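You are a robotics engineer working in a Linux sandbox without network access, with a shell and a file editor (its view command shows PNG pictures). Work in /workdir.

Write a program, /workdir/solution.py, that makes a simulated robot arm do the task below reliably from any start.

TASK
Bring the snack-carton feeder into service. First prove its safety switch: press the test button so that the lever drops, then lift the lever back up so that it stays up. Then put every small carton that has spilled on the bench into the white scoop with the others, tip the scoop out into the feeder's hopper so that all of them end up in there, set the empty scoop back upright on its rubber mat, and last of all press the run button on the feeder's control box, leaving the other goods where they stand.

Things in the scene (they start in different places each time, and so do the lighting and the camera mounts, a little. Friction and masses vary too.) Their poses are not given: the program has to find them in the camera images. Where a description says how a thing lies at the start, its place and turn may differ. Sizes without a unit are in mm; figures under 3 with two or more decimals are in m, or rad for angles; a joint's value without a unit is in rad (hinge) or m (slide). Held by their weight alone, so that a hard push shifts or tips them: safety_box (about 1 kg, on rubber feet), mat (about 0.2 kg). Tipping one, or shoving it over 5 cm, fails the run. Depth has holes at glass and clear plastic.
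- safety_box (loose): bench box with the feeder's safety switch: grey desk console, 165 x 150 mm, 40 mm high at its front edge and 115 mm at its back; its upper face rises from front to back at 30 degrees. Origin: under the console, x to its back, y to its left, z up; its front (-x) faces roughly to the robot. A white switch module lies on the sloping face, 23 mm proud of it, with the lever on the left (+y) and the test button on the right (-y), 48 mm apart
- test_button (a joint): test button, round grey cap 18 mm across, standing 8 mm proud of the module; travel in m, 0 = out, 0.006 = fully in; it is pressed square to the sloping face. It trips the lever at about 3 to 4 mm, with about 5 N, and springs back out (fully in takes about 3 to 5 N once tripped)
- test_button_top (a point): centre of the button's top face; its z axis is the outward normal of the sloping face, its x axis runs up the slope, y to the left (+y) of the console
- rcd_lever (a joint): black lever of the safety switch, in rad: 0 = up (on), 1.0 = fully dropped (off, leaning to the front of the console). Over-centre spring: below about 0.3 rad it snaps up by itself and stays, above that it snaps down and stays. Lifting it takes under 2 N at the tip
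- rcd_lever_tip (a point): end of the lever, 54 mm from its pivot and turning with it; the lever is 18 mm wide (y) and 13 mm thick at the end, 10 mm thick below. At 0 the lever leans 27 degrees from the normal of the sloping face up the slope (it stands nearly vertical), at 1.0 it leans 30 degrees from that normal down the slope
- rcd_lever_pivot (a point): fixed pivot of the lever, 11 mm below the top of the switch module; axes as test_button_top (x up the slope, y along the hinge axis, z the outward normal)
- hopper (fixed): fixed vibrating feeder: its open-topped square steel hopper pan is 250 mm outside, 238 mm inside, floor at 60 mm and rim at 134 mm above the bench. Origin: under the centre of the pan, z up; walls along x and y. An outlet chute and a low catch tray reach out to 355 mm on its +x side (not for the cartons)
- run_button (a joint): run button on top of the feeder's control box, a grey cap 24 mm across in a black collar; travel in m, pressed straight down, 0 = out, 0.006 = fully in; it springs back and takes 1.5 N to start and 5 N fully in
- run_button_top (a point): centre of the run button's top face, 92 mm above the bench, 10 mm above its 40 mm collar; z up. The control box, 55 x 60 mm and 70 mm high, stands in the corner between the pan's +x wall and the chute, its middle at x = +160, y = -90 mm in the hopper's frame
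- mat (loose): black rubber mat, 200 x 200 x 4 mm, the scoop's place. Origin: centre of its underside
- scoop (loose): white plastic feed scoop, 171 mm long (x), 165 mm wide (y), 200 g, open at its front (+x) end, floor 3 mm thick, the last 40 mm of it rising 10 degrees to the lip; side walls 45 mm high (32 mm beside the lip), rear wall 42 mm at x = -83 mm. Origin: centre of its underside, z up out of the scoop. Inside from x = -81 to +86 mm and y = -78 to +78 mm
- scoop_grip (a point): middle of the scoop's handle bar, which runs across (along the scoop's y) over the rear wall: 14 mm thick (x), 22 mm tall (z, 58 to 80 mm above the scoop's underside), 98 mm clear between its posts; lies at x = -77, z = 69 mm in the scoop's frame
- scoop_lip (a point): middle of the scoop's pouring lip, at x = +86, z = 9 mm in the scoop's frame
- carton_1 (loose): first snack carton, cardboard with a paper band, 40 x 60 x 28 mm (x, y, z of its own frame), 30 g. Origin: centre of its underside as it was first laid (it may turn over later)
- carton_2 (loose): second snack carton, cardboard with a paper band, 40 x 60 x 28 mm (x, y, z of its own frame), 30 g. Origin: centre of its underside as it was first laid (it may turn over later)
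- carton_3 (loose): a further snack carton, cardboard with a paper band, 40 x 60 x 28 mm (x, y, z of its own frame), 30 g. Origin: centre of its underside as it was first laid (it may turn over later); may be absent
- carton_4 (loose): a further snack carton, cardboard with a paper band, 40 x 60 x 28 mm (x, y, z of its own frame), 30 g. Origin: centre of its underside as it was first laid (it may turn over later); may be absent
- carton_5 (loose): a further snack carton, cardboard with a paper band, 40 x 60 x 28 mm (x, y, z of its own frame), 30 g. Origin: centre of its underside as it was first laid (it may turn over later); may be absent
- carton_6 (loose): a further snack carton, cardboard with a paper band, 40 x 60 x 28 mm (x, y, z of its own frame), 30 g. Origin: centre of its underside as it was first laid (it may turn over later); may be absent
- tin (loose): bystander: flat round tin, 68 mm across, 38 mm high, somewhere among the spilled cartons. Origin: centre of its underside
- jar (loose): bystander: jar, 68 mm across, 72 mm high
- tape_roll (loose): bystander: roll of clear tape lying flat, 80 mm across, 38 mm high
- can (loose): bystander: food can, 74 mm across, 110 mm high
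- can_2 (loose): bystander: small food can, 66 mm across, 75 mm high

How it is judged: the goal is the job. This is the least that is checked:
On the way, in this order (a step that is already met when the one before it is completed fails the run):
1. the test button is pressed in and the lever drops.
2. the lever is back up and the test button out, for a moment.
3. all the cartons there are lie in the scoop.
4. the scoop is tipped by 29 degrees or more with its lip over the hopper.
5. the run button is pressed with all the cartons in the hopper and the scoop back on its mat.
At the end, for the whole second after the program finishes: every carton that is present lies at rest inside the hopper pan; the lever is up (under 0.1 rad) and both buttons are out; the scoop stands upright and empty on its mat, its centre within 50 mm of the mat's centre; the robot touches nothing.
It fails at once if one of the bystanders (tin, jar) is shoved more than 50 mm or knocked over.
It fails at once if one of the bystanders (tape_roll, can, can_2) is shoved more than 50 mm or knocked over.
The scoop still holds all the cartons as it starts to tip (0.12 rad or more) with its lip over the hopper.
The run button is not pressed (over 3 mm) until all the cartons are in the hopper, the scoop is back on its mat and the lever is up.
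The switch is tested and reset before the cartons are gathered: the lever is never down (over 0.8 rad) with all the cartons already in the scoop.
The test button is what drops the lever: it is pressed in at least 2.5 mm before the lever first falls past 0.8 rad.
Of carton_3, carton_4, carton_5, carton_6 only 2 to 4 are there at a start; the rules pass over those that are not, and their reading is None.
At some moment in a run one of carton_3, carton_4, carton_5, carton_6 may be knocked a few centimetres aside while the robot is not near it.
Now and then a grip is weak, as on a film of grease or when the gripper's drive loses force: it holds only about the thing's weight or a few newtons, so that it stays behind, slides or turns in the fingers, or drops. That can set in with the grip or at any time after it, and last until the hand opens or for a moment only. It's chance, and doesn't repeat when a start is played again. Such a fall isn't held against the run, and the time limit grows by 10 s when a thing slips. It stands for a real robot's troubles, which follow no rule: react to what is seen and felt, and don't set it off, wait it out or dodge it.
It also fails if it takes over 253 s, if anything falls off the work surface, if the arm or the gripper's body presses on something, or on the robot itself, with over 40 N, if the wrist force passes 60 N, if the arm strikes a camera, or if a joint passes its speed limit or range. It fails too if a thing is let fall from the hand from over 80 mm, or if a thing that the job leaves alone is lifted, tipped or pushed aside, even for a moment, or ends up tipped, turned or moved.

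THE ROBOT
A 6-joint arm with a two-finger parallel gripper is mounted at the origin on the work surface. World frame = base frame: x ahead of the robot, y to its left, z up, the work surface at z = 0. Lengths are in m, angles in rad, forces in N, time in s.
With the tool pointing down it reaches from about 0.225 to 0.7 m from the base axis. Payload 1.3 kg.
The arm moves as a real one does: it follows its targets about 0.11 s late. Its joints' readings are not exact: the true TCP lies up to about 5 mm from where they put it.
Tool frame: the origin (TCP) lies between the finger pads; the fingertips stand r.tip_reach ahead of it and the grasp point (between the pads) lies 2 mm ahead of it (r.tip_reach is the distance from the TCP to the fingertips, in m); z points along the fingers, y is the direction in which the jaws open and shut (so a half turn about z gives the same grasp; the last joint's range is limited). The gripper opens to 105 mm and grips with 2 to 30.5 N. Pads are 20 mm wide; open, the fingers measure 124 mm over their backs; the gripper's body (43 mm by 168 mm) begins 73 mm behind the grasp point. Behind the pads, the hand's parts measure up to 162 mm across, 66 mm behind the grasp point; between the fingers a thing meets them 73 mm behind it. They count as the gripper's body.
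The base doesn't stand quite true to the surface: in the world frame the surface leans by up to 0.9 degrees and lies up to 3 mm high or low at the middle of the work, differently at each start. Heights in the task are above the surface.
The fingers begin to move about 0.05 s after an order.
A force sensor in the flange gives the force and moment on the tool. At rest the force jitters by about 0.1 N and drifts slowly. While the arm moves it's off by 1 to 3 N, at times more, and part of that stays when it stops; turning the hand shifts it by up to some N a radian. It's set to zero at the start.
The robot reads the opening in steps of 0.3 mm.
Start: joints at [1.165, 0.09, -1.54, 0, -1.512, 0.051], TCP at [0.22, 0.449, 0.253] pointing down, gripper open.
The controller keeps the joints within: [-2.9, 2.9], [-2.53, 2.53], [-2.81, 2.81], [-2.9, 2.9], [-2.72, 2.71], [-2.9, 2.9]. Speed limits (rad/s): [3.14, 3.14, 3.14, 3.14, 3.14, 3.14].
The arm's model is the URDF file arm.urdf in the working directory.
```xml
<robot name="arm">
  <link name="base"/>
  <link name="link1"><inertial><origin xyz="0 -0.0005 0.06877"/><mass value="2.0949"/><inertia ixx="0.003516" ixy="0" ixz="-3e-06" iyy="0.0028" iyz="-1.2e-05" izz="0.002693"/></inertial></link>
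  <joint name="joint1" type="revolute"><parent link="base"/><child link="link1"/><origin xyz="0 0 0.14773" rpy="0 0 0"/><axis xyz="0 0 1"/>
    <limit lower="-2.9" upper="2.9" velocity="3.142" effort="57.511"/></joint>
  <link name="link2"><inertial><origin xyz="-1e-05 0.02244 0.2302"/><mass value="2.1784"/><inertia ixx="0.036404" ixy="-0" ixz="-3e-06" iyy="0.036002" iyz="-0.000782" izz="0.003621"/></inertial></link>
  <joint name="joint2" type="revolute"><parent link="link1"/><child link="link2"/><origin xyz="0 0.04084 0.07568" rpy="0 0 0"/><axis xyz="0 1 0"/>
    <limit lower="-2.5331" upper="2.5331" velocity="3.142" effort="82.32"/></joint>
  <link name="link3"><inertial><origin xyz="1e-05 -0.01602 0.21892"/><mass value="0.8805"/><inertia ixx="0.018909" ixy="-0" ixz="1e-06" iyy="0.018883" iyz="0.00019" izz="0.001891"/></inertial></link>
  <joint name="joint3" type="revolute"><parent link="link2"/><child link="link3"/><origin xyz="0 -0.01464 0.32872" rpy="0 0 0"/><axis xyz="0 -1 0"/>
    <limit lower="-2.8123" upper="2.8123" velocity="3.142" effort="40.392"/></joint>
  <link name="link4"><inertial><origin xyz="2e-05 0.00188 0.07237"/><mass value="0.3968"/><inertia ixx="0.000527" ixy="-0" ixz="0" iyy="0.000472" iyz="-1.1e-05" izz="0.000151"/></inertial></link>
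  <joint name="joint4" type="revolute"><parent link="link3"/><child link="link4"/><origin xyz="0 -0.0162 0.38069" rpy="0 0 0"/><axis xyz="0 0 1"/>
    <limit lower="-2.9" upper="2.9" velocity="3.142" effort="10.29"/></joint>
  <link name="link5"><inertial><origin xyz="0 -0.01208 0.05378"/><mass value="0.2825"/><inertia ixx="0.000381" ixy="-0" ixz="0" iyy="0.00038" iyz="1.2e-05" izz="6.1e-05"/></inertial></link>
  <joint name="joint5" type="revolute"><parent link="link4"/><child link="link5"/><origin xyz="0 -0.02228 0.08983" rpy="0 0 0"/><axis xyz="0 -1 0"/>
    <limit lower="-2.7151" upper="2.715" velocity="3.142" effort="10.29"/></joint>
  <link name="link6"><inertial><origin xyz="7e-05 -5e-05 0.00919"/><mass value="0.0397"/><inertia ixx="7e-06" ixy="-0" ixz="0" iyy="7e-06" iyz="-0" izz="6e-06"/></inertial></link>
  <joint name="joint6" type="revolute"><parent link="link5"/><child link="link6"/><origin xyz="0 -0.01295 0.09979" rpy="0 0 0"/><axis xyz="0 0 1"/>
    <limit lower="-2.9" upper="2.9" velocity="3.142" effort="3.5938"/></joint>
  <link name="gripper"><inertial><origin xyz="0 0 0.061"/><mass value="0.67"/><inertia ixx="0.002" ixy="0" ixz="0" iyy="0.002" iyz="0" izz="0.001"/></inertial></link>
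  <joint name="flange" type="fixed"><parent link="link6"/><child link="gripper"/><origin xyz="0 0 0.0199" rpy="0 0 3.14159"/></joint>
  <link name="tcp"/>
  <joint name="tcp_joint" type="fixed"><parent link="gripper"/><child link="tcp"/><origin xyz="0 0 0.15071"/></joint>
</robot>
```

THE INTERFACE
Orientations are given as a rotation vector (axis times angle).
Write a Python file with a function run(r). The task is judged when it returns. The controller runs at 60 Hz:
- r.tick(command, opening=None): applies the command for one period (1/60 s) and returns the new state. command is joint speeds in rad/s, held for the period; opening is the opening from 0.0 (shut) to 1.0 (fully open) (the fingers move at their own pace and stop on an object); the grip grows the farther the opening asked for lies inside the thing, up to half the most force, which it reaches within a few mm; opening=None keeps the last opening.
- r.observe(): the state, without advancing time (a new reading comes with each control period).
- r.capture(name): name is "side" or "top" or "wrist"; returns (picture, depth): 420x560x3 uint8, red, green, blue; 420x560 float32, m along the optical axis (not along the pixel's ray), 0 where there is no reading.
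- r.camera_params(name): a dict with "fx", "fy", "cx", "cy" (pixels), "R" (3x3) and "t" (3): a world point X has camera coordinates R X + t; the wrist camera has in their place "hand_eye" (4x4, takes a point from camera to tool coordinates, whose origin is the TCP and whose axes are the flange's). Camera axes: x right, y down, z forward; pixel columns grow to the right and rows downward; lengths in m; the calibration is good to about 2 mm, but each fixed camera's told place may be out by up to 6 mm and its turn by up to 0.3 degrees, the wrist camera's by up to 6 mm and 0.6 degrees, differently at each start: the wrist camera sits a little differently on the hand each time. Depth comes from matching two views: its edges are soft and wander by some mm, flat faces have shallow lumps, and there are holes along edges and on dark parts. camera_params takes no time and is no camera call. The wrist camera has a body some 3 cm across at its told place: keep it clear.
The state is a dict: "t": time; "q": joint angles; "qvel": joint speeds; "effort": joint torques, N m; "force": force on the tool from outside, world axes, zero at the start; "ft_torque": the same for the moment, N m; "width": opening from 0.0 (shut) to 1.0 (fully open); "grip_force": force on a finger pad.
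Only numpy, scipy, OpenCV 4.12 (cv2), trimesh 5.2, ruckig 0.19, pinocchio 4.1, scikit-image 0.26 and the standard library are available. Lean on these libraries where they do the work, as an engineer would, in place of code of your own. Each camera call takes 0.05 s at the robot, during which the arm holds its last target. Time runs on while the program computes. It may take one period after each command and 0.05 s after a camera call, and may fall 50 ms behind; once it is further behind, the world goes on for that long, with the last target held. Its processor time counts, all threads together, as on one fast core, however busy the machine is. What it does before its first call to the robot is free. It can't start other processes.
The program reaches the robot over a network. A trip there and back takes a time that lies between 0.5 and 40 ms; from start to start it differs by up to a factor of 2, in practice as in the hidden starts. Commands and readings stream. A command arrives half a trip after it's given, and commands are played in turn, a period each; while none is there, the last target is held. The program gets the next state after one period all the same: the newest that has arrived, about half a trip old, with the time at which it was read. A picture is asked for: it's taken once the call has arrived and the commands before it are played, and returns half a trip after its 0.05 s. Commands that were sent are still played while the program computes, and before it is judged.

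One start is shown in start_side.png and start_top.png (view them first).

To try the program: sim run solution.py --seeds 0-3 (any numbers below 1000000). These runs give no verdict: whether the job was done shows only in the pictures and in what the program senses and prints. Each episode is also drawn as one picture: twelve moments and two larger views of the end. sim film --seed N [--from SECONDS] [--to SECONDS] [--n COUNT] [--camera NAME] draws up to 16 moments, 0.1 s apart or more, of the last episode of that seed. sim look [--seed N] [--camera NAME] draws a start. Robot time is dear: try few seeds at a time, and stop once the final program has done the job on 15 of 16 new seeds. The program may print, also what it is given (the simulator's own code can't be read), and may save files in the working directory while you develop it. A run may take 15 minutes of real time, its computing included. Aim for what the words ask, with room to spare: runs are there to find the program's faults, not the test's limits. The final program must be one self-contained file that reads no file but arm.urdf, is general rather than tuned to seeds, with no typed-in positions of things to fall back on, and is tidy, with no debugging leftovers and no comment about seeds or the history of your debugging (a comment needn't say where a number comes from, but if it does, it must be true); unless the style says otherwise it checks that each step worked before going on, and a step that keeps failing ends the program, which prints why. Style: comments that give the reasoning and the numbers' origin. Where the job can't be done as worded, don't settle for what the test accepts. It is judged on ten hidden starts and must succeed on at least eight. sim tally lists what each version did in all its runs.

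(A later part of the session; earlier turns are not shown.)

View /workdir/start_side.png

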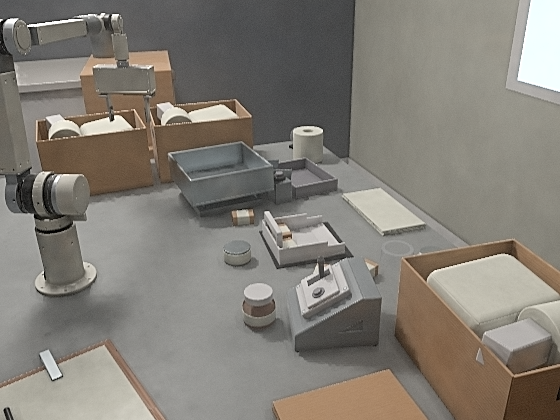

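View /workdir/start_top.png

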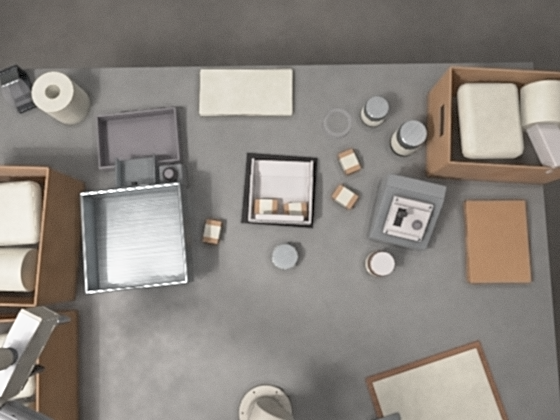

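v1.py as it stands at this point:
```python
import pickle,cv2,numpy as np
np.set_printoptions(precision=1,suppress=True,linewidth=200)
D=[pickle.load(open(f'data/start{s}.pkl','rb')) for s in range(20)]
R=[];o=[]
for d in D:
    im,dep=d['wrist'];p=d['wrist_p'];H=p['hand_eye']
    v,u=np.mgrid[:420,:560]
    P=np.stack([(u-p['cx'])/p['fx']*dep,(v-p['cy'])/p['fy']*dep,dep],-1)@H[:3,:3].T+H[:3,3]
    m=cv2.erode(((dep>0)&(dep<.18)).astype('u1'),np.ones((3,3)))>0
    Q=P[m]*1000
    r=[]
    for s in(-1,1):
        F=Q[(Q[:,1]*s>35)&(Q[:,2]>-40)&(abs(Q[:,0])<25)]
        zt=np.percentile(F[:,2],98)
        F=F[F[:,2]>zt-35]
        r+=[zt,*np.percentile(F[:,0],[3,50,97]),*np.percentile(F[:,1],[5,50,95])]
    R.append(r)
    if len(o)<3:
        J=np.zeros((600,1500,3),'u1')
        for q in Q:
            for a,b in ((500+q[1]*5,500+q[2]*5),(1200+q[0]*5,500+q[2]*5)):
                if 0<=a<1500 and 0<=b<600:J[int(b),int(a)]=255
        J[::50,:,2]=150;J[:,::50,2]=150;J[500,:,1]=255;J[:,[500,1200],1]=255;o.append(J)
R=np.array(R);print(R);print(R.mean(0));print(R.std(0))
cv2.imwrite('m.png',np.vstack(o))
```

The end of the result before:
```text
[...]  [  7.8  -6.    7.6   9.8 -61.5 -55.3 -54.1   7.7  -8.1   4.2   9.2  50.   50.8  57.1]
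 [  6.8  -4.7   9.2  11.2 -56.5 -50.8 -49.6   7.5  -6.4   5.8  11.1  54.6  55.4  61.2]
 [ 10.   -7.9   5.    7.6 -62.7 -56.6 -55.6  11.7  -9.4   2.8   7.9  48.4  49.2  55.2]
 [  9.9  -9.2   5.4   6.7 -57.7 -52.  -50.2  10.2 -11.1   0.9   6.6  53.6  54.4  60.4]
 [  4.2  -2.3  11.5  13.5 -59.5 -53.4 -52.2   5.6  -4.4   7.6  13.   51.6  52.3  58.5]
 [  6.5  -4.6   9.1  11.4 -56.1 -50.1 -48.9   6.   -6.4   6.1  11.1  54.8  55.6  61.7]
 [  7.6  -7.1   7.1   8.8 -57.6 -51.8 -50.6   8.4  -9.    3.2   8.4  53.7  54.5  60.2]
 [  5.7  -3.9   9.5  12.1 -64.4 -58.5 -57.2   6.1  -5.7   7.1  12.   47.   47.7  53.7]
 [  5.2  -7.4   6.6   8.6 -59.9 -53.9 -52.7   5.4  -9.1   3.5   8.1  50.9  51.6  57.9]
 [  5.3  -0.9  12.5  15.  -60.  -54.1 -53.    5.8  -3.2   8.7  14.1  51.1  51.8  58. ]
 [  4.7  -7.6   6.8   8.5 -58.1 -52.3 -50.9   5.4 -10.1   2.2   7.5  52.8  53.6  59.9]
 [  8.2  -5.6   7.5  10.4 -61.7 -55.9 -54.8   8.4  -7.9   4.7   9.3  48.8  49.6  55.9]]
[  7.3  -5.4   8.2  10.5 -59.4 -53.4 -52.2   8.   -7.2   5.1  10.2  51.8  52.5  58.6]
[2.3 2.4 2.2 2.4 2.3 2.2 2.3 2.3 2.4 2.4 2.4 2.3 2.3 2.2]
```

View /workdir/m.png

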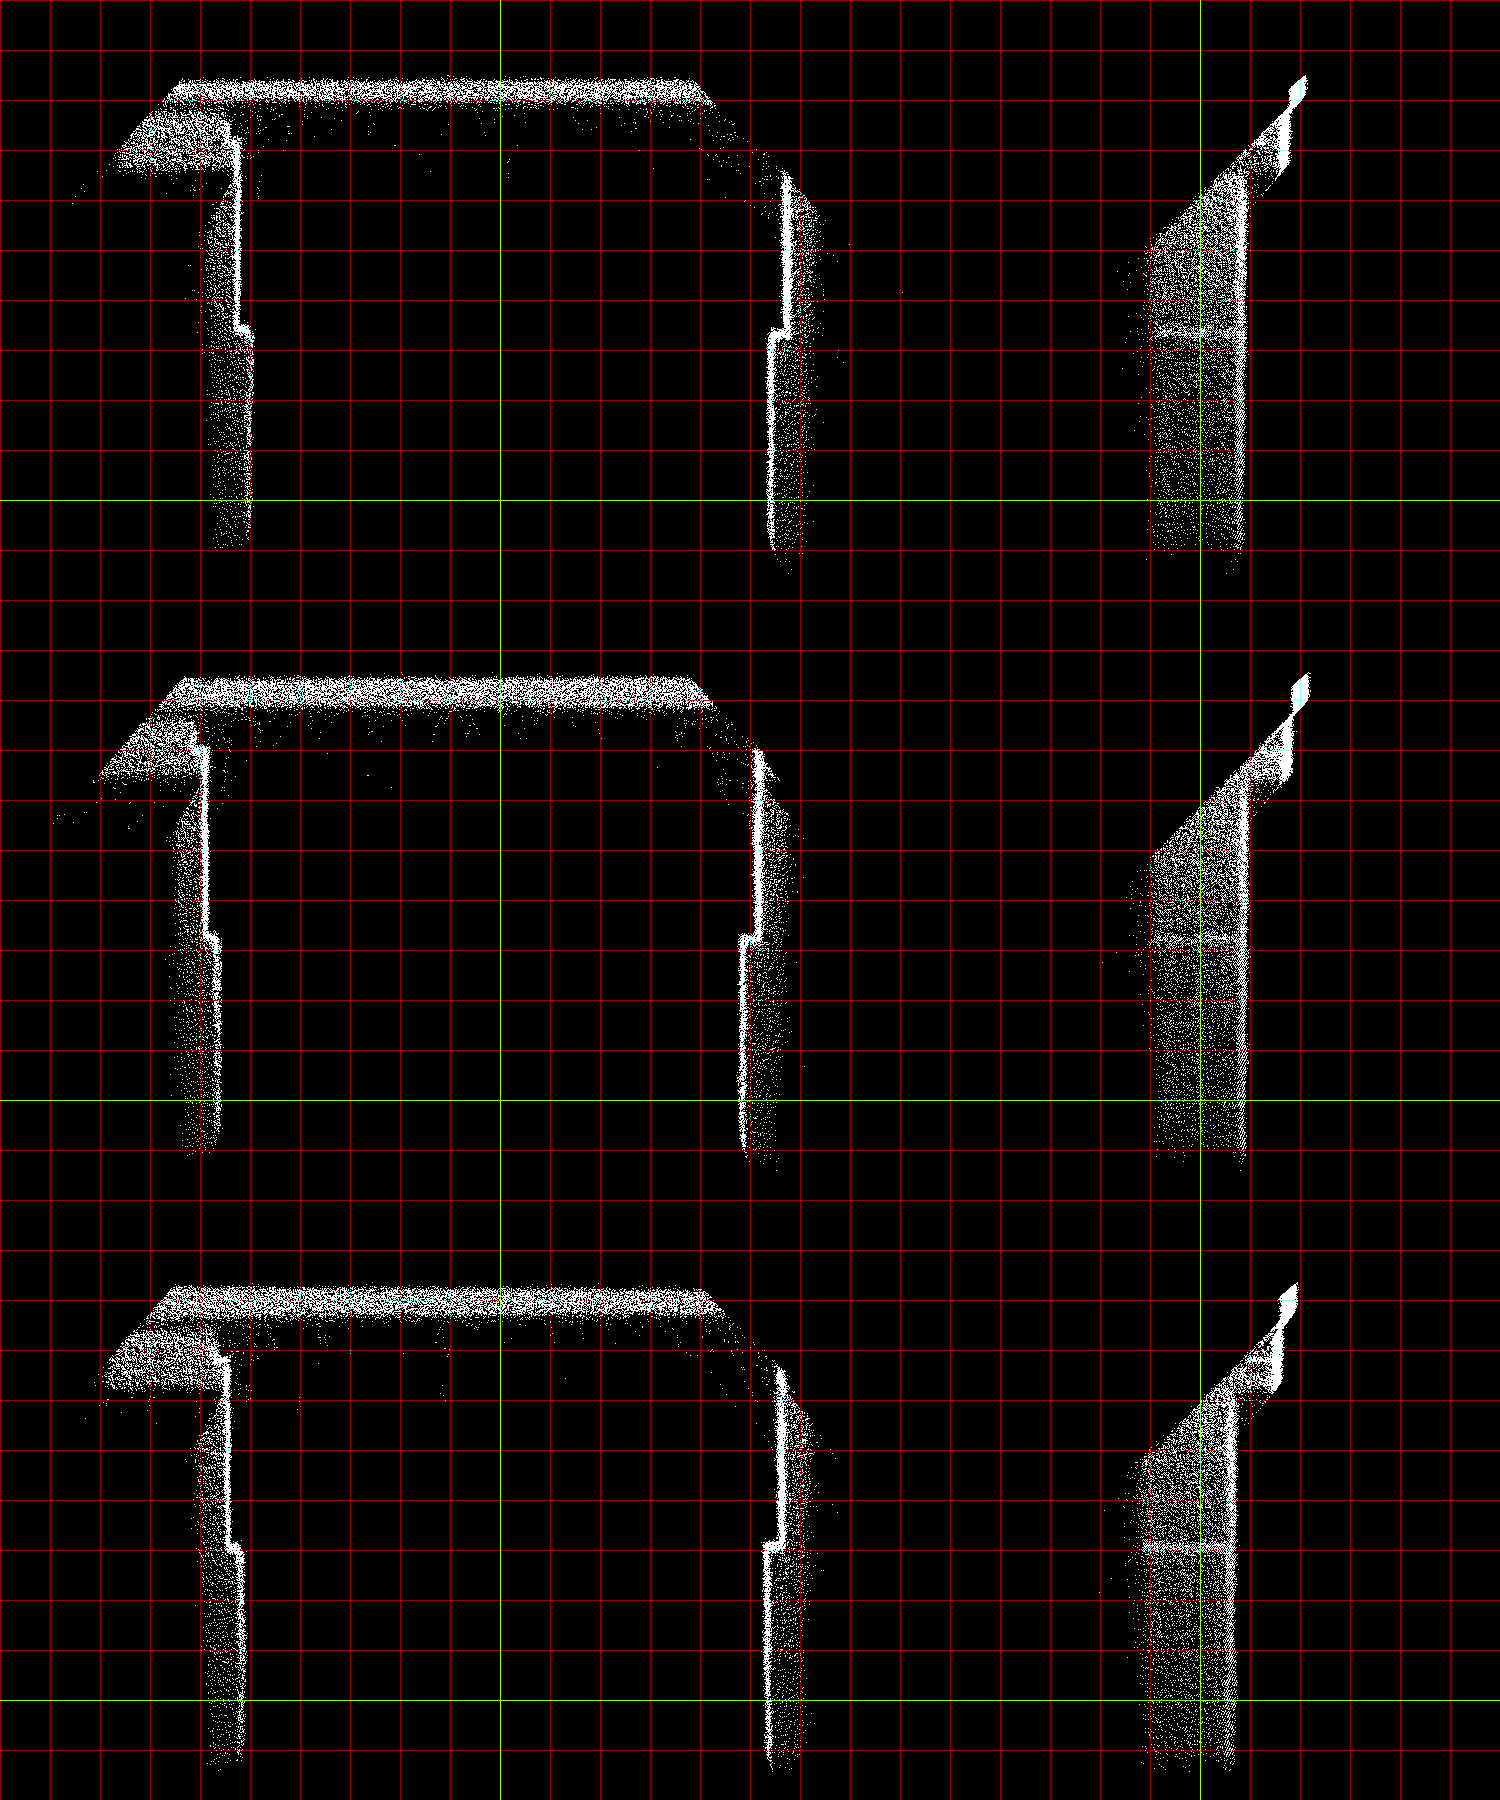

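```bash
cd /workdir; mkdir -p src; cat > src/a_base.py <<'E'
"""Bring the snack-carton feeder into service.

Order of work: trip and reset the safety switch, gather the spilled cartons into
the scoop, pour them into the hopper, put the scoop back, press the run button.

The top camera finds each thing roughly by its known shape. The wrist camera,
calibrated on the hand's own fingers, measures it again from close by just
before it is touched, so that the errors of the joint readings mostly cancel.
Moves towards a contact watch the force sensor, and each step is checked by
sight or by feel before the next begins.

Units are m, rad, N and s. Poses are 4x4 matrices in the world frame. Sizes come
from the task description unless a comment says that they were measured.
"""
import itertools

import cv2
import numpy as np
import pinocchio as pin
from scipy import ndimage
from scipy.optimize import least_squares
from scipy.spatial.transform import Rotation

DT = 1 / 60
MAX_OPENING = 0.105
TRAVEL_Z = 0.22      # TCP height that takes a held carton 50 mm over the hopper's rim


class StepFailed(Exception):
    """A step could not be done; the message says why."""


# ------------------------------------------------------------------ geometry

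def shift(x=0.0, y=0.0, z=0.0):
    T = np.eye(4)
    T[:3, 3] = x, y, z
    return T


def turn(axis, angle):
    T = np.eye(4)
    T[:3, :3] = pin.exp3(np.eye(3)["xyz".index(axis)] * angle)
    return T


def flat_pose(x, y, z, yaw):
    return shift(x, y, z) @ turn("z", yaw)


def yaw_of(T):
    return np.arctan2(T[1, 0], T[0, 0])


def wrap(angle):
    return (angle + np.pi) % (2 * np.pi) - np.pi


def to_world(T, points):
    return np.asarray(points) @ T[:3, :3].T + T[:3, 3]


def to_local(T, points):
    return (np.asarray(points) - T[:3, 3]) @ T[:3, :3]


def at_height(T, z):
    return shift(z=z - T[2, 3]) @ T


def blend(A, B, s):
    """The pose a share s of the straight way from A to B."""
    T = np.eye(4)
    T[:3, :3] = A[:3, :3] @ pin.exp3(s * pin.log3(A[:3, :3].T @ B[:3, :3]))
    T[:3, 3] = (1 - s) * A[:3, 3] + s * B[:3, 3]
    return T


def box(x0, x1, y0, y1, z0, z1):
    """An axis-aligned box given in mm, as (centre, half size) in m."""
    low, high = np.array([x0, y0, z0]) / 1000, np.array([x1, y1, z1]) / 1000
    return (low + high) / 2, (high - low) / 2


def box_distance(points, boxes):
    """Signed distance of each point from the nearest of the boxes."""
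    best = np.full(len(points), np.inf)
    for centre, half in boxes:
        d = np.abs(points - centre) - half
        outside = np.maximum(d, 0)
        inside = np.minimum(np.maximum(np.maximum(d[:, 0], d[:, 1]), d[:, 2]), 0)
        best = np.minimum(best, np.sqrt(np.einsum("ij,ij->i", outside, outside)) + inside)
    return best


DOWN = turn("x", np.pi)       # turns a z-up frame into a tool frame that points down
HALF_TURN = turn("z", np.pi)


# -------------------------------------------------------------------- motion

class Arm:
    """Position control on top of the joint-speed interface."""

    JOINT_LIMITS = np.array([2.9, 2.53, 2.81, 2.9, 2.71, 2.9]) - 0.08
    PEAK_SPEEDS = np.array([1.3, 1.3, 1.5, 2.0, 2.0, 2.3])     # the limit is 3.14 rad/s

    def __init__(self, robot):
        self.robot = robot
        self.model = pin.buildModelFromUrdf("arm.urdf")
        self.data = self.model.createData()
        self.tcp = self.model.getFrameId("tcp")
        self.state = robot.observe()
        self.target = np.array(self.state["q"])     # the sum of all speeds sent so far
        self.opening = 1.0

    def fk(self, q):
        pin.framesForwardKinematics(self.model, self.data, q)
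        return self.data.oMf[self.tcp].homogeneous.copy()

    def ik(self, T, seed=None):
        """Joint angles for a tool pose, elbow up, or None if out of reach."""
        if seed is None:
            bearing = np.arctan2(T[1, 3], T[0, 3])
            q = np.array([bearing, 0.2, -1.5, 0.0, -1.44, wrap(bearing - yaw_of(T))])
        else:
            q = seed.copy()
        for _ in range(40):
            now = self.fk(q)
            error = np.r_[T[:3, 3] - now[:3, 3], pin.log3(T[:3, :3] @ now[:3, :3].T)]
            if np.abs(error).max() < 1e-5:
                if seed is None:
                    q[5] = wrap(q[5])
                elbow_bent = q[2] < -0.3      # keeps off the stretched-arm singularity
                return q if elbow_bent and np.all(np.abs(q) < self.JOINT_LIMITS) else None
            J = pin.computeFrameJacobian(self.model, self.data, q, self.tcp, pin.LOCAL_WORLD_ALIGNED)
            step = J.T @ np.linalg.solve(J @ J.T + 1e-6 * np.eye(6), error)
            q = q + step * min(1.0, 0.4 / np.abs(step).max())
        return None

    @property
    def pose(self):
        """Where the joint readings put the tool."""
        return self.fk(np.array(self.state["q"]))

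    @property
    def goal(self):
        """Where the tool has been told to be."""
        return self.fk(self.target)

    @property
    def gap(self):
        return self.state["width"] * MAX_OPENING

    def step(self, q):
        speed = (q - self.target) / DT
        speed /= max(1.0, np.abs(speed).max() / 2.6)
        self.target = self.target + speed * DT
        self.state = self.robot.tick(speed, self.opening)

    def wait(self, seconds):
        """Hold still; returns the mean force on the tool over that time."""
        forces = []
        for _ in range(max(1, round(seconds / DT))):
            self.step(self.target)
            forces.append(self.state["force"])
        return np.mean(forces, axis=0)

    def settle(self):
        """Wait until the arm, which runs 0.11 s late, has come to rest."""
        self.wait(0.2)
        for _ in range(40):
            if np.abs(self.state["qvel"]).max() < 0.008:
                break
            self.wait(DT)

    def set_gap(self, gap, wait=True):
        self.opening = float(np.clip(gap / MAX_OPENING, 0, 1))
        if wait:
            self.wait(0.15)      # the fingers start 0.05 s and a network trip late
            for _ in range(30):
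                before = self.gap
                self.wait(0.1)
                if abs(self.gap - before) < 0.0004:      # one reading step is 0.3 mm
                    break

    def play(self, joints_at, seconds, stop=None):
        """Follow joints_at(0..1) with minimum jerk; False if stop() cut it short."""
        ticks = int(np.ceil(seconds / DT))
        for u in np.arange(1, ticks + 1) / ticks:
            self.step(joints_at(u ** 3 * (10 - 15 * u + 6 * u * u)))
            if stop and stop():
                return False
        return True

    def swing(self, T):
        """Move to a pose through free space, straight in the joints."""
        start, end = self.target.copy(), self.ik(T)
        if end is None:
            raise StepFailed(f"the pose at {T[:3, 3].round(3)} is out of reach")
        # A minimum-jerk move peaks at 1.875 times its mean speed. Short moves
        # are stretched, to keep their acceleration down.
        seconds = (1.875 * np.abs(end - start) / self.PEAK_SPEEDS).max()
        self.play(lambda s: start + s * (end - start), max(seconds, np.sqrt(seconds), DT))

    def follow(self, pose_at, seconds, stop=None):
        """Move the tool along pose_at(0..1), more slowly if a joint needs it."""
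        knots = [self.target]
        for s in np.linspace(0.1, 1, 10):
            knots.append(self.ik(pose_at(s), knots[-1]))
            if knots[-1] is None:
                raise StepFailed(f"the way to {pose_at(1)[:3, 3].round(3)} is out of reach")
        needed = (1.875 * 10 * np.abs(np.diff(knots, axis=0)) / self.PEAK_SPEEDS).max()

        def joints_at(s):
            q = self.ik(pose_at(s), self.target)
            return self.target if q is None else q

        return self.play(joints_at, max(seconds, needed), stop)

    def line(self, T, speed=0.2, stop=None):
        """Move the tool straight to a pose, at about that mean speed."""
        start = self.goal
        length = np.linalg.norm(T[:3, 3] - start[:3, 3])
        angle = np.linalg.norm(pin.log3(start[:3, :3].T @ T[:3, :3]))
        seconds = 0.25 + max(length, 0.2 * angle) / speed
        return self.follow(lambda s: blend(start, T, s), seconds, stop)

    def creep(self, T, speed, stop):
        """Move straight to a pose at a low, even speed; False if stop() cut it short."""
        start = self.goal
        ticks = int(np.linalg.norm(T[:3, 3] - start[:3, 3]) / speed / DT) + 1
        for i in range(ticks):
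            q = self.ik(blend(start, T, (i + 1) / ticks), self.target)
            if q is None:
                raise StepFailed(f"the way to {T[:3, 3].round(3)} is out of reach")
            self.step(q)
            if stop():
                return False
        return True

    def rise(self):
        if self.goal[2, 3] < TRAVEL_Z - 0.03:
            self.line(at_height(self.goal, TRAVEL_Z - 0.025), 0.3)

    def travel(self, T):
        """Go up, across and down to a pose that has free space above it."""
        self.rise()
        self.swing(at_height(T, max(T[2, 3], TRAVEL_Z - 0.025)))
        if T[2, 3] < TRAVEL_Z - 0.025:
            self.line(T, 0.25)

    def handier(self, T):
        """Of a tool pose and its half turn, the one with the last joint nearer mid-range."""
        bearing = np.arctan2(T[1, 3], T[0, 3])
        return T if abs(wrap(bearing - yaw_of(T))) <= np.pi / 2 else T @ HALF_TURN


class Guard:
    """Stop condition: the force along a direction has risen by more than a limit.

    The sensor's offset changes with every move, so it is tared here, at rest.
    """

    def __init__(self, arm, direction, limit):
        self.arm, self.direction, self.limit = arm, np.asarray(direction), limit
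        arm.settle()
        self.zero = arm.wait(0.1)
        self.force = 0.0

    def __call__(self):
        reading = (self.arm.state["force"] - self.zero) @ self.direction
        self.force += 0.5 * (reading - self.force)      # rides out one-period spikes
        return self.force > self.limit


E
cat > src/b_see.py <<'E'
# ---------------------------------------------------------------- perception

HOPPER_FLOOR, HOPPER_RIM = 0.060, 0.134
HOPPER_PAN = [box(-125, 125, -125, 125, 54, 60),
              box(-125, -119, -125, 125, 54, 134), box(119, 125, -125, 125, 54, 134),
              box(-125, 125, -125, -119, 54, 134), box(-125, 125, 119, 125, 54, 134)]
CONTROL_BOX = [box(132, 188, -120, -60, 0, 70)]
CHUTE = [box(125, 205, -50, 50, 0, 55)]                   # measured in the depth pictures
SCOOP_BAR = [box(-84, -70, -60, 60, 58, 80)]
SCOOP = SCOOP_BAR + [box(-85, 60, -82.5, 82.5, 0, 3), box(60, 86, -82.5, 82.5, 3, 7),
                     box(-85, -81, -82.5, 82.5, 0, 42),
                     box(-85, 46, -82.5, -78, 0, 45), box(-85, 46, 78, 82.5, 0, 45),
                     box(46, 86, -82.5, -78, 0, 32), box(46, 86, 78, 82.5, 0, 32)]


def skyline(boxes):
    """The height function of a set of boxes."""
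    def height(x, y):
        return np.max([(c[2] + h[2]) * ((np.abs(x - c[0]) <= h[0]) & (np.abs(y - c[1]) <= h[1]))
                       for c, h in boxes], axis=0)
    return height


def console_skyline(x, y):
    """The console's wedge, with its switch module (measured: about 70 x 90 mm in plan)."""
    wedge = np.minimum(0.040 + (x + 0.0825) * np.tan(np.pi / 6), 0.115)
    module = 0.0266 * ((np.abs(x + 0.025) < 0.035) & (np.abs(y) < 0.045))
    return (wedge + module) * ((np.abs(x) < 0.0825) & (np.abs(y) < 0.075))


class View:
    """A picture with a world point for each pixel."""

    def __init__(self, picture, depth, params, camera):
        self.picture, self.params, self.camera = picture, params, camera
        rows, columns = np.indices(depth.shape)
        rays = np.dstack([(columns - params["cx"]) / params["fx"],
                          (rows - params["cy"]) / params["fy"], np.ones(depth.shape)])
        self.points = to_world(camera, rays * depth[..., None])
        self.valid = depth > 0

    def pixels(self, points):
        p = to_local(self.camera, points)
        return np.stack([p[..., 0] / p[..., 2] * self.params["fx"] + self.params["cx"],
                         p[..., 1] / p[..., 2] * self.params["fy"] + self.params["cy"]], axis=-1)

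    def flatten(self, plane, half, cell):
        """The picture redrawn on the xy plane of a pose, and each cell's (x, y) there."""
        axis = np.arange(-half, half + cell / 2, cell)
        xy = np.stack(np.meshgrid(axis, axis, indexing="ij"), axis=-1)
        uv = self.pixels(xy @ plane[:3, :2].T + plane[:3, 3]).astype(np.float32)
        return cv2.remap(self.picture, uv, None, cv2.INTER_LINEAR), xy


def fit_bench(points):
    """The plane z = a x + b y + c through the points that lie on the bench."""
    plane = np.zeros(3)
    design = np.c_[points[:, :2], np.ones(len(points))]
    for tolerance in (0.025, 0.012, 0.007, 0.005, 0.004):
        near = np.abs(points[:, 2] - design @ plane) < tolerance
        plane = np.linalg.lstsq(design[near], points[near, 2], rcond=None)[0]
    return plane


class HeightMap:
    """Heights above the bench on a grid over the half of the bench ahead of the robot."""

    CELL = 0.005
    CORNER = np.array([0.05, -0.65])
    SHAPE = (180, 260)

    def __init__(self, view):
        points = view.points[view.valid]
        cells = np.round((points[:, :2] - self.CORNER) / self.CELL).astype(int)
        inside = np.all((cells >= 0) & (cells < self.SHAPE), axis=1)
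        points, cells = points[inside], cells[inside]
        self.bench = fit_bench(points[::5])
        heights = points[:, 2] - points[:, :2] @ self.bench[:2] - self.bench[2]
        grid = np.full(self.SHAPE, -1.0, np.float32)
        np.maximum.at(grid, tuple(cells.T), heights)
        self.heights = np.clip(grid, 0, 0.2)

    def match(self, height, half_x, half_y, name):
        """The pose at which a height function, over a window, fits the map best."""
        reach = int(np.hypot(half_x, half_y) / self.CELL)
        gx, gy = np.mgrid[-reach:reach + 1, -reach:reach + 1] * self.CELL
        # Both are blurred, since the camera rounds off thin walls.
        padded = np.pad(cv2.GaussianBlur(self.heights, (0, 0), 1.0), reach)
        best = (np.inf,)
        for yaw in np.radians(np.arange(-180, 180, 6)):
            x, y = gx * np.cos(yaw) + gy * np.sin(yaw), gy * np.cos(yaw) - gx * np.sin(yaw)
            window = ((np.abs(x) < half_x) & (np.abs(y) < half_y)).astype(np.float32)
            template = cv2.GaussianBlur(height(x, y).astype(np.float32), (0, 0), 1.0)
            cost = cv2.matchTemplate(padded, template, cv2.TM_SQDIFF, mask=window) / window.sum()
            best = min(best, (cost.min(), yaw, np.unravel_index(cost.argmin(), cost.shape)))
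        cost, yaw, cell = best
        self.last = np.sqrt(cost)
        x, y = self.CORNER + np.array(cell) * self.CELL
        return flat_pose(x, y, self.bench @ [x, y, 1], yaw)


def finger_offset(view):
    """How far the told hand-eye pose misplaces the open fingers; view is in the tool frame."""
    points = view.points[ndimage.binary_erosion(view.valid & (view.points[..., 2] < 0.03), np.ones((3, 3)))]
    edges = []
    for side in (-1, 1):
        finger = points[(side * points[:, 1] > 0.035) & (side * points[:, 1] < 0.075)
                        & (np.abs(points[:, 0]) < 0.025) & (points[:, 2] > -0.04)]
        if len(finger) < 300:
            raise StepFailed("the wrist camera does not see the fingers")
        tip = np.percentile(finger[:, 2], 98)
        pad = finger[finger[:, 2] > tip - 0.035]
        edges.append([np.percentile(pad[:, 0], 97), side * np.percentile(side * pad[:, 1], 5), tip])
    # The pads are 20 mm wide and symmetric in y. The z figure is the mean of this
    # same measurement over 20 different mountings of the camera.
    return np.mean(edges, axis=0) - [0.010, 0.0, 0.0077]


E
cat > t1.py <<'E'
import pickle,time
exec(open('src/a_base.py').read()+open('src/b_see.py').read())
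np.set_printoptions(precision=3,suppress=True,linewidth=200)
cv2.setNumThreads(1)
F=[]
for s in range(20):
    d=pickle.load(open(f'data/start{s}.pkl','rb'));p=d['top_p']
    C=np.eye(4);C[:3,:3]=p['R'].T;C[:3,3]=-p['R'].T@p['t']
    t=time.process_time();m=HeightMap(View(*d['top'],p,C));o=[]
    for a in ((skyline(HOPPER_PAN+CONTROL_BOX+CHUTE),.2,.135),(skyline(SCOOP),.105,.1),(console_skyline,.1,.09)):
        T=m.match(*a,'');o+=[T[:2,3],round(np.degrees(yaw_of(T))),round(float(m.last)*1000,1)]
    F.append(finger_offset(View(*d['wrist'],d['wrist_p'],d['wrist_p']['hand_eye']))*1000)
    print(s,*o,m.bench,F[-1],round(time.process_time()-t,2))
print(np.mean(F,0))
E
python t1.py
```

```text
0 [0.515 0.32 ] -162 28.7 [0.845 0.335] 0 8.4 [ 0.51 -0.43] -18 15.2 [-0.001  0.009  0.006] [-1.352  1.998 -1.221] 0.9
1 [0.51  0.335] -162 26.6 [0.865 0.34 ] 0 8.5 [ 0.48 -0.38] -24 14.2 [-0.014  0.005  0.004] [-0.897 -3.963 -0.339] 0.87
2 [0.51 0.32] -162 24.3 [0.88  0.355] 0 9.1 [ 0.38 -0.33] -30 15.5 [ 0.006  0.011 -0.004] [-3.306  0.921  1.906] 0.86
3 [0.375 0.26 ] 6 20.2 [0.795 0.35 ] 0 8.8 [ 0.405 -0.415] -24 13.8 [ 0.014  0.    -0.005] [ 1.48   0.355 -0.768] 0.86
4 [0.49  0.315] -162 25.6 [0.85  0.255] 0 8.9 [ 0.465 -0.385] -30 14.4 [-0.011 -0.003  0.005] [2.377 0.278 5.148] 0.84
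5 [0.405 0.285] -156 24.2 [0.775 0.255] 0 9.1 [ 0.51  -0.315] -24 14.3 [-0.001  0.013 -0.003] [5.075 1.599 3.621] 0.85
6 [0.48 0.3 ] 12 22.0 [0.9  0.38] 0 8.9 [ 0.4   -0.395] -30 13.7 [-0.01  -0.002  0.009] [ 1.087  2.01  -2.999] 0.84
7 [0.475 0.295] 12 21.4 [0.895 0.38 ] 0 8.7 [ 0.5   -0.405] -18 14.8 [ 0.011  0.011 -0.002] [ 1.219 -1.557 -0.209] 0.84
8 [0.445 0.305] -162 27.8 [0.805 0.325] 0 8.7 [ 0.455 -0.285] -12 12.0 [-0.005 -0.001  0.002] [-0.503 -2.052 -0.142] 0.85
9 [0.45 0.31] 90 24.4 [0.875 0.38 ] 0 8.5 [ 0.37  -0.335] -30 13.6 [-0.009 -0.006  0.008] [ 1.164  2.509 -0.599] 0.84
10 [0.505 0.335] -6 17.9 [0.935 0.28 ] 0 9.2 [ 0.515 -0.405] -24 13.6 [-0.012  0.009  0.004] [-2.228 -3.573  3.069] 0.86
11 [0.425 0.265] 0 19.4 [0.86 0.28] 0 8.7 [ 0.445 -0.41 ] -36 13.7 [ 0.003 -0.006 -0.005] [-3.353  1.697  2.109] 0.84
12 [0.49 0.3 ] -156 24.1 [0.865 0.33 ] 0 9.1 [ 0.35  -0.365] -42 12.6 [ 0.012 -0.004 -0.001] [ 3.216 -0.297 -2.891] 0.85
13 [0.515 0.31 ] -162 25.1 [ 0.27 -0.6 ] -180 9.4 [ 0.525 -0.395] -24 15.7 [-0.005  0.004  0.002] [ 1.224  2.946 -1.613] 0.87
14 [0.515 0.33 ] -162 25.2 [0.885 0.36 ] 0 9.2 [ 0.505 -0.405] -18 14.0 [ 0.007 -0.006  0.002] [-1.394  1.582  0.253] 0.86
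15 [0.485 0.315] -162 25.3 [0.845 0.285] 0 8.6 [ 0.485 -0.4  ] -36 13.6 [-0.     0.014 -0.002] [ 2.079 -5.135 -1.782] 0.85
16 [0.405 0.3  ] 18 28.7 [0.82 0.32] 0 8.6 [ 0.435 -0.42 ] -36 12.5 [-0.002 -0.01   0.005] [-1.632 -0.937 -2.678] 0.83
17 [0.43  0.305] -156 26.0 [0.795 0.37 ] 0 8.6 [ 0.405 -0.35 ] -18 14.8 [0.001 0.014 0.002] [ 4.552 -0.98  -2.512] 0.83
18 [0.515 0.315] -156 26.3 [0.88 0.3 ] 0 8.7 [ 0.375 -0.325] -30 13.0 [ 0.013  0.005 -0.015] [-2.024  0.949 -2.704] 0.82
19 [0.515 0.335] -162 24.9 [0.875 0.395] 0 8.6 [ 0.48 -0.36] -18 14.2 [ 0.009  0.009 -0.009] [-0.131 -2.996  0.393] 0.82
[ 0.333 -0.232 -0.198]
```

```bash
cd /workdir; cat > t2.py <<'E'
import pickle,time
exec(open('src/a_base.py').read()+open('src/b_see.py').read())
np.set_printoptions(precision=3,suppress=True,linewidth=300,threshold=100000)
d=pickle.load(open(f'data/start1.pkl','rb'));p=d['top_p']
C=np.eye(4);C[:3,:3]=p['R'].T;C[:3,3]=-p['R'].T@p['t']
m=HeightMap(View(*d['top'],p,C))
H=(m.heights*1000).astype(int)
print(H[156:50:-2,222:160:-2]);print(H[136:86:-2,152:106:-2]);print(H[110:60:-2,80:30:-2])
E
python t2.py
```

```text
[[  1   2   4   2   1   0   0   1   0   0   0   4   1   8   4   0   4   5   2   2   0   0   0   0   0   0   3  13  19  14  15]
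 [  2   2   6   0   3   0   0   3   1   0   0   0   3   3   2   4   5   1   3   0   0   0   3   0   0   0   3  10  13  14  13]
 [  9   0   5   0   5   5   6   4   5   3   1   1   3   5   9   5   5   5   2   0   2   1   4   0   0   0   0  12  18  13  15]
 [  9  22  27  21  19  21  20   0  17  23  14  14  10  12  15  12  10   5   4   0   0   2   3   0   0   0   0  12  15  10  12]
 [  0  23  33  22  29  27  26  32  34  35  31  29  27  29  27  28  27  13   0   0   0  14  16   7   0   0   0   0   1   0   0]
 [ 19  28  33   8   2   5   4   4   8   8   6   5   9  29  37  34  32  33  30  30  27  30  30  34   2   0   3   0   1   0   0]
 [ 22  34  30   3   3   9   5   4   7   5   6   8   5   7   4   7   5   5   5   5   6   3  18  31   3   6   0   0   0   1   0]
 [ 20  33  15   5   2   7   5   8   1   7   5   5   8   3   5   6   7   3   4  10   8   8  16  34   0   4   2   2   2   0   2]
 [ 29  34   3   5   5   2   3   4   1   4   8   7   7   4   4   2   6   5   4   6   6   7  22  32   2   1   0   2   0   0   0]
 [ 24  36   4   3   0   3   6   4   0   4   9   7   7   7   2   3   5   9   9   6   8   6  27  31   2   0   0   5   0   0   3]
 [  0  34   4   3   5   3   4   4   1   1   4   6   6   2   5   3   4   4   8   3   4   0  20   4   0   0   0   0   1   0   0]
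 [ 19  31   5   8   7   5   3   5   2   0   3   0   3   1   3   2   9   7   4   2   7   4  25   4   0   0   1   1   2   0   2]
 [  0  36   7   3   7   2   8   6   5   2   0   2   5   7   3   2   6   5   6   9   6   9  27   8   0   3   2   0   1   3   6]
 [ 21  38   4   5   4   5   6   5   5   8   2   4   2   9   5   3   4   4   7   7   6  11  34  11   2   2   2   1   0   3   5]
 [ 24  36   9   5   5   6   5   9   6   5   3   4   5   9   1   3   4   8   8   4   6  15  30   4   0   2   3   3   3   0   3]
 [ 21  35   9   5   0   3   7   9   4   2   2   0   7   3   8   4   2   1   5   1   5  14  27  17   4   1   0   1   2   3   4]
 [ 22  34   4  11  25  38  13   6   6  10   7   9   5   8  13  17   2   0   0   2   1   7  29  10   0   1   0   1   1   0   7]
 [ 25  30  18  17   0  49  62  31  29  27  25   0  23  20   0  36  20   1   3   1   4  12  33   0   0   0   0   1   3   0   4]
 [ 22  38  35  32  39  49  68  46  47  45  48  48  45  45  44  47  61   8   9   0  14  12  32   6   0   0   1   2   4   4   4]
 [  3   3   1   0  40  55  71  53  52  49  50  50  49  51  50  63  72  27  28  29  31  33  32   1   0   2   0   2   2   3   7]
 [  4   2   0   0   0   0  73  53  52  54  49  51  51  52  49  56  71  29  26  30  37  26  30   8   2   1   2   4   4   4  10]
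 [  1   0   6  22  40   0  70  54  55  50  47  52  57  56  56  65  72  51   0  56  61  59  42  20   0   0   0   4   0   6   7]
 [  1   0   2   0   0   0  66  54  54  54  56  54  58  55  57  62  74  60  75  73  79  75  69  61   0   4   3   4   4   0   4]
 [  0   0   8  23   0   0  74  57  54  56  53  57  58  58  56  61  76  66  82  93  93  85  73  69   0   1   1   9   4   4   6]
 [ 10  11  22   0   0   0  79  61  59  62  69  66  60  59  58  64  74  67  80  93  92  86  73  58   0   0   5   5   3   1   6]
 [  0   0   0  52  60   0  79  77  77  72  86  93  68  72  66  72  77  68  77  87  91  81  72  44   3   2   3   2   3   0   7]
 [117  94   0   0   0  95   0 101 101   0  99 102  95  96  95  98  95  80  78  78  85  75  73  32   0   0   3   5   3   2   5]
 [127 128 126 125 130 130 132 128 130 131 134 127 128 131 122 124 128 116 104   0   0  93 100   1   1   2   0   0   0   2   7]
 [ 62  63  66  66  64  65  65  67  64  72  70  74  84  69 105 119 125 130 129 127 127 129 131 112   0   0   0   3   0   4   8]
 [ 64  58  61  63  63  62  63  60  64  65  65  62  64  61  63  61  63  61  63  66  63   0   0 126   0   0   1   0   6   7   7]
 [ 62  57  62  60  62  60  61  65  66  63  61  61  61  60  61  57  61  62  62  65  62  76 102 129   3   0   0   1   2   7  10]
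 [ 59  60  57  59  58  61  60  59  64  61  65  61  62  61  62  59  59  60  56  62  59   0 104 129   2   5   1   1   1   5   3]
 [ 61  61  54  55  58  59  58  64  63  65  64  62  62  65  66  59  63  58  59  60  59  69   0 126   4   4   0   0   2   2   1]
 [ 62  59  60  57  58  57  62  62  64  63  62  60  68  65  62  60  60  59  61  61  66  80 113 125   5   0   0   4   2   5   0]
 [ 61  60  57  61  58  61  60  63  58  60  56  59  61  62  63  65  65  66  62  62  68  87 110 131   0   0   1   0   2   6   4]
 [ 59  58  59  61  60  61  60  62  61  61  64  63  62  62  64  63  63  61  65  67  65  98 117 133   0   0   0   2   0   7   2]
 [ 60  60  61  63  64  64  66  63  63  57  61  59  58  58  60  63  61  63  62  66  72   0 116 123   0   0   0   0   0   8   4]
 [ 61  65  63  64  65  65  63  62  62  62  61  60  60  60  60  61  63  64  62  61  71   0 124 127   3   0   6   3   2   2   4]
 [ 62  61  61  65  63  63  61  60  62  64  60  58  61  61  65  63  60  63  61  59  75   0 123 109   4   3   4   0   6   4   6]
 [ 60  61  64  65  61  59  62  56  59  61  60  60  59  61  66  62  66  65  61  60   0   0 122   0   2   1   4   7   5   3   7]
 [ 62  62  60  62  63  61  61  59  58  61  60  59  63  63  62  63  64  61  63  61  72   0 128   3   3   1   4   1   0   2   4]
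 [ 62  60  61  64  61  64  60  62  60  63  65  62  60  64  59  66  62  62  64  61  71   0 126   3   2   4   2   0   0   0   0]
 [ 64  62  59  62  61  65  62  65  67  64  65  63  62  60  58  60  62  61  62  61  66 101 124   2   2   0   0   4   4   0   1]
 [ 62  63  63  64  66  60  63  64  66  64  62  64  65  59  59  62  63  65  65  63  74  98 131   0   4   5   5   8   3   0   0]
 [ 64  58  66  63  64  61  60  64  63  63  65  65  64  61  60  63  63  61  62  60  67   0 126   2   5   4   6   1   3   1   1]
 [ 61  61  60  60  60  60  64  60  62  62  62  63  64  59  61  62  61  61  59  60  63   0 130   0   6   7   9   1   3   0   0]
 [ 63  61  58  62  60  59  60  65  66  61  62  61  61  60  63  61  58  59  63  62  77 100 125   2   4   7   3   3   3   2   0]
 [ 59  63  60  59  60  60  60  62  61  64  62  61  63  57  64  63  61  60  60  61  81 104 128   3   3   4   6   3   4   1   4]
 [ 60  62  61  60  58  58  61  63  60  64  60  59  62  60  59  64  63  60  59  59  84 112 129   2   8   2   6   4   0   2   2]
 [ 59  59  61  59  59  65  63  61  61  63  62  61  59  60  62  62  61  59  61  62  80 107 129   0   1   5   3   6   4   3   2]
 [ 63  60  61  60  62  59  61  60  58  62  59  64  63  63  60  61  62  58  61  63   0 118 131   0   2   3   5   1   4   0   0]
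 [125 127 123 117 112 116 115 117 116  72  78  78  65  59  58  65  65  66  65  63  87 114 131   2   0   2   2   0   0   3   0]
 [  0   0   0  87   0   0   0 100   0   0   0  85 114 120 121 118 119 126 121 127 125 123 132   0   0   2   3   3   1   0   1]]
[[ 3  2  2  4  0  1  3  2  4  0  2  2  1  3  0  0  2  2  4  4  1  0  1]
 [ 3  3  6  7  2  2  2  1  6  1  2  4  1  1  0  0  0  1  2  1  5  2  3]
 [ 6  9  6  8  8  5  6  6  7  5  7  5  0  6  2  1  0  0  0  0  3  2  3]
 [15 16 16 17 13 11 12 13 11 15 18  8  7 20  2  1  0  0  3  3  2  2  6]
 [12 16 10 17  8 13 12  9 14 11 12 14 15 24  2  5  3  5  3  3  5  2  7]
 [12 10  9 10  9 11  8 14 13 13 13 11 13 24  6  5  3  1  6  5  0  9 17]
 [11 13  7  9  6  8 10  9 14 14 10 11 10 18  8  6  5  3  4  2  0 11 29]
 [ 6 10  6  0  7  3  7 12 14 11  9  5  5 19  2  2  3  5  0  1  3 21 29]
 [ 5  4  9  7  8  9  5  9  8  9  6 10  9 16  1  0  2  7  2  1  1 25 29]
 [ 4  5  8  6 10  8  7  8  6  9  9  9 14 17  4  0  3  1  2  4  6 27 30]
 [ 4  9 10 10  9 10  6  8  7  8  6  8 21 17  1  1  3  3  7  3 18 30 30]
 [ 8  9  7  9 12  7  5  6  9  7  8  6 25 22  3  0  3  4  4  2  7 29 26]
 [ 9  6  7  9  6  6 11  8  9  6  9 10 22 29  6  0  2  4  1  3  2  6  1]
 [14  6 13 10 13 12 17 16 13 15 12 12 20 25  5  0  2  3  3  0  2  0  5]
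 [27 20 24 15 11 20 32 28 28 31 33 22 19 26  6  2  0  0  0  0  2  0  2]
 [37 37 40 37 16 18 36 35 32 37 32 33 19 22  7  0  0  0  0  0  2  2  2]
 [37 37 37 37 15 23 35 34 37 39 35 31 16 13  5  0  0  0  0  1  1  2  3]
 [50 49 42 42 33  0 40 41 41 39 39 30 21  9  0  0  0  3  6  1  2  0  3]
 [78 78 77 73 71 76 77 68 74  0 58 12 17  8  3  0  0  0  0  0  4  2  1]
 [88 84 84 85 85 84 82 85 86 85 78 15 23 12  5  3  4  1  0  3  4  3  0]
 [11  9  9  7 13 18 15 16 13  6 28 28 30 12  8  6  1  1  2  4  1  4  3]
 [ 2  9  1  4  3  3  2  3  2  2  2  4  5  7  7  4  4  3  0  2  1  2  2]
 [ 1  0  3  0  0  0  0  2  2  1  0  2  3  4  3  1  2  3  2  1  3  2  1]
 [ 5  0  1  4  6  4  0  0  3  0  1  0  3  0  4  3  5  0  0  0  2  0  5]
 [ 4  0  6  5  3  1  0  0  2  0  0  1  0  0  0  2  1  2  0  0  1  2  3]]
[[  0   0   0   5   1   2   2   2   6   6   3  17   0  21  15   1   3   3   0   2   3   4   3   5   2]
 [  3   0   4   1   0   0   0   1   2   7  13   0   0   0   0  15  16   6   5   0   1   2   3   0   2]
 [  1   3   1   5   0   0   0   0   9  15  91  91   0   0   0  42   0   0  26  11   9   3   6   4   1]
 [  5   8   3   0   2   4   3   0  43 110 112 110  99  88  91   0   0   0   0  35  19   4   5   5   0]
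 [  4   1   5   5   4   3   3   2 108 116 113 112 110 108 108 107   0  78   0  44   0  25  17   8  10]
 [  3   6   4   5   6   0   2   2 116 114 116 111 110 113 114 115 108 101   0  83   0   0   0  34  14]
 [  5   2   2   2   3   0   0  98 111 113 116 115 113 113 116 117 120 114 110 100   0  77   0   0   0]
 [  0   0   0   0   6   0   1  99 101 106 111 108 111 116 117 120 116 116 111 112 104  98  90   0  62]
 [  0   2   1   1   0   0  38  98 103 104 115 110 112 110 116 117 120 117 109 112 110 110 110   0   0]
 [  0   0   0   0   0   0  81  96  98 118 116 116 115 113 109 110 112 113 114 112 115 114 110  95   0]
 [  2   0   0   0   1   0  85  91  92 116 114 115 116 118 119 118 115 110 111 113 114 113 107  83   0]
 [  3   0   0   0   0  39  79  78 100 114 118 118 118 116 116 118 117 115 108 111 115 112  90  68  46]
 [  0   0   1   0   0  61  76  81 102 126 136 126 117 117 115 114 114 116 115 106 109  99  76   0   0]
 [  2   4   3   1   5  66  71  74  98 101 143 137 119 113 113 113 113 115 109 100 100  84   0   0  13]
 [  2   7   3   1  58  61  64  82  91  96 101 107 105 106 105 108 114 113  93  93  92  75   0  19  12]
 [  6   5   5   6  55  53  60  83  88  92  95 101 100 102 105 103 105  94  85  84  74   0  20   6   4]
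 [  4   6   6  38  49  49  60  71  76  83  93  94  96 102 107 101  93  82  79  69  44   0  12   0   0]
 [  3   1   0  29  40  41  49  53  61  64  73  83  96  90  96  96  84  75  68  51   0   5   0   2   0]
 [  2   1   4   2   1   7  41  41  48  50  51  67  79  84  87  87  78  68  61  39   0   0   0   0   0]
 [  0   3   2   1   2   0   0   7  29  41  45  47  58  68  74  76  62  59  55   0   8   1   0   1   0]
 [  0   2   2   0   3   0   0   3   4   3  14  37  43  51  59  58  56  51   0  25   5   0   5   0   2]
 [  0   3   4   1   1   1   0   1   0   0   1   3  24  43  48  45  46  50  33  13   5   0   0   0   2]
 [  0   4   1   0   0   3   0   0   0   0   0   0   0   0  10  42  42  34  17   1   1   0   1   3   6]
 [  3   1   1   0   0   0   4   0   0   0   0   0   0   1   2   0   0   7   2   0   2   3   6   3   0]
 [  0   2   0   0   0   1   5   1   0   1   0   0   2   2   0   0   0   0   0   2   0   4   0   1   5]]
```

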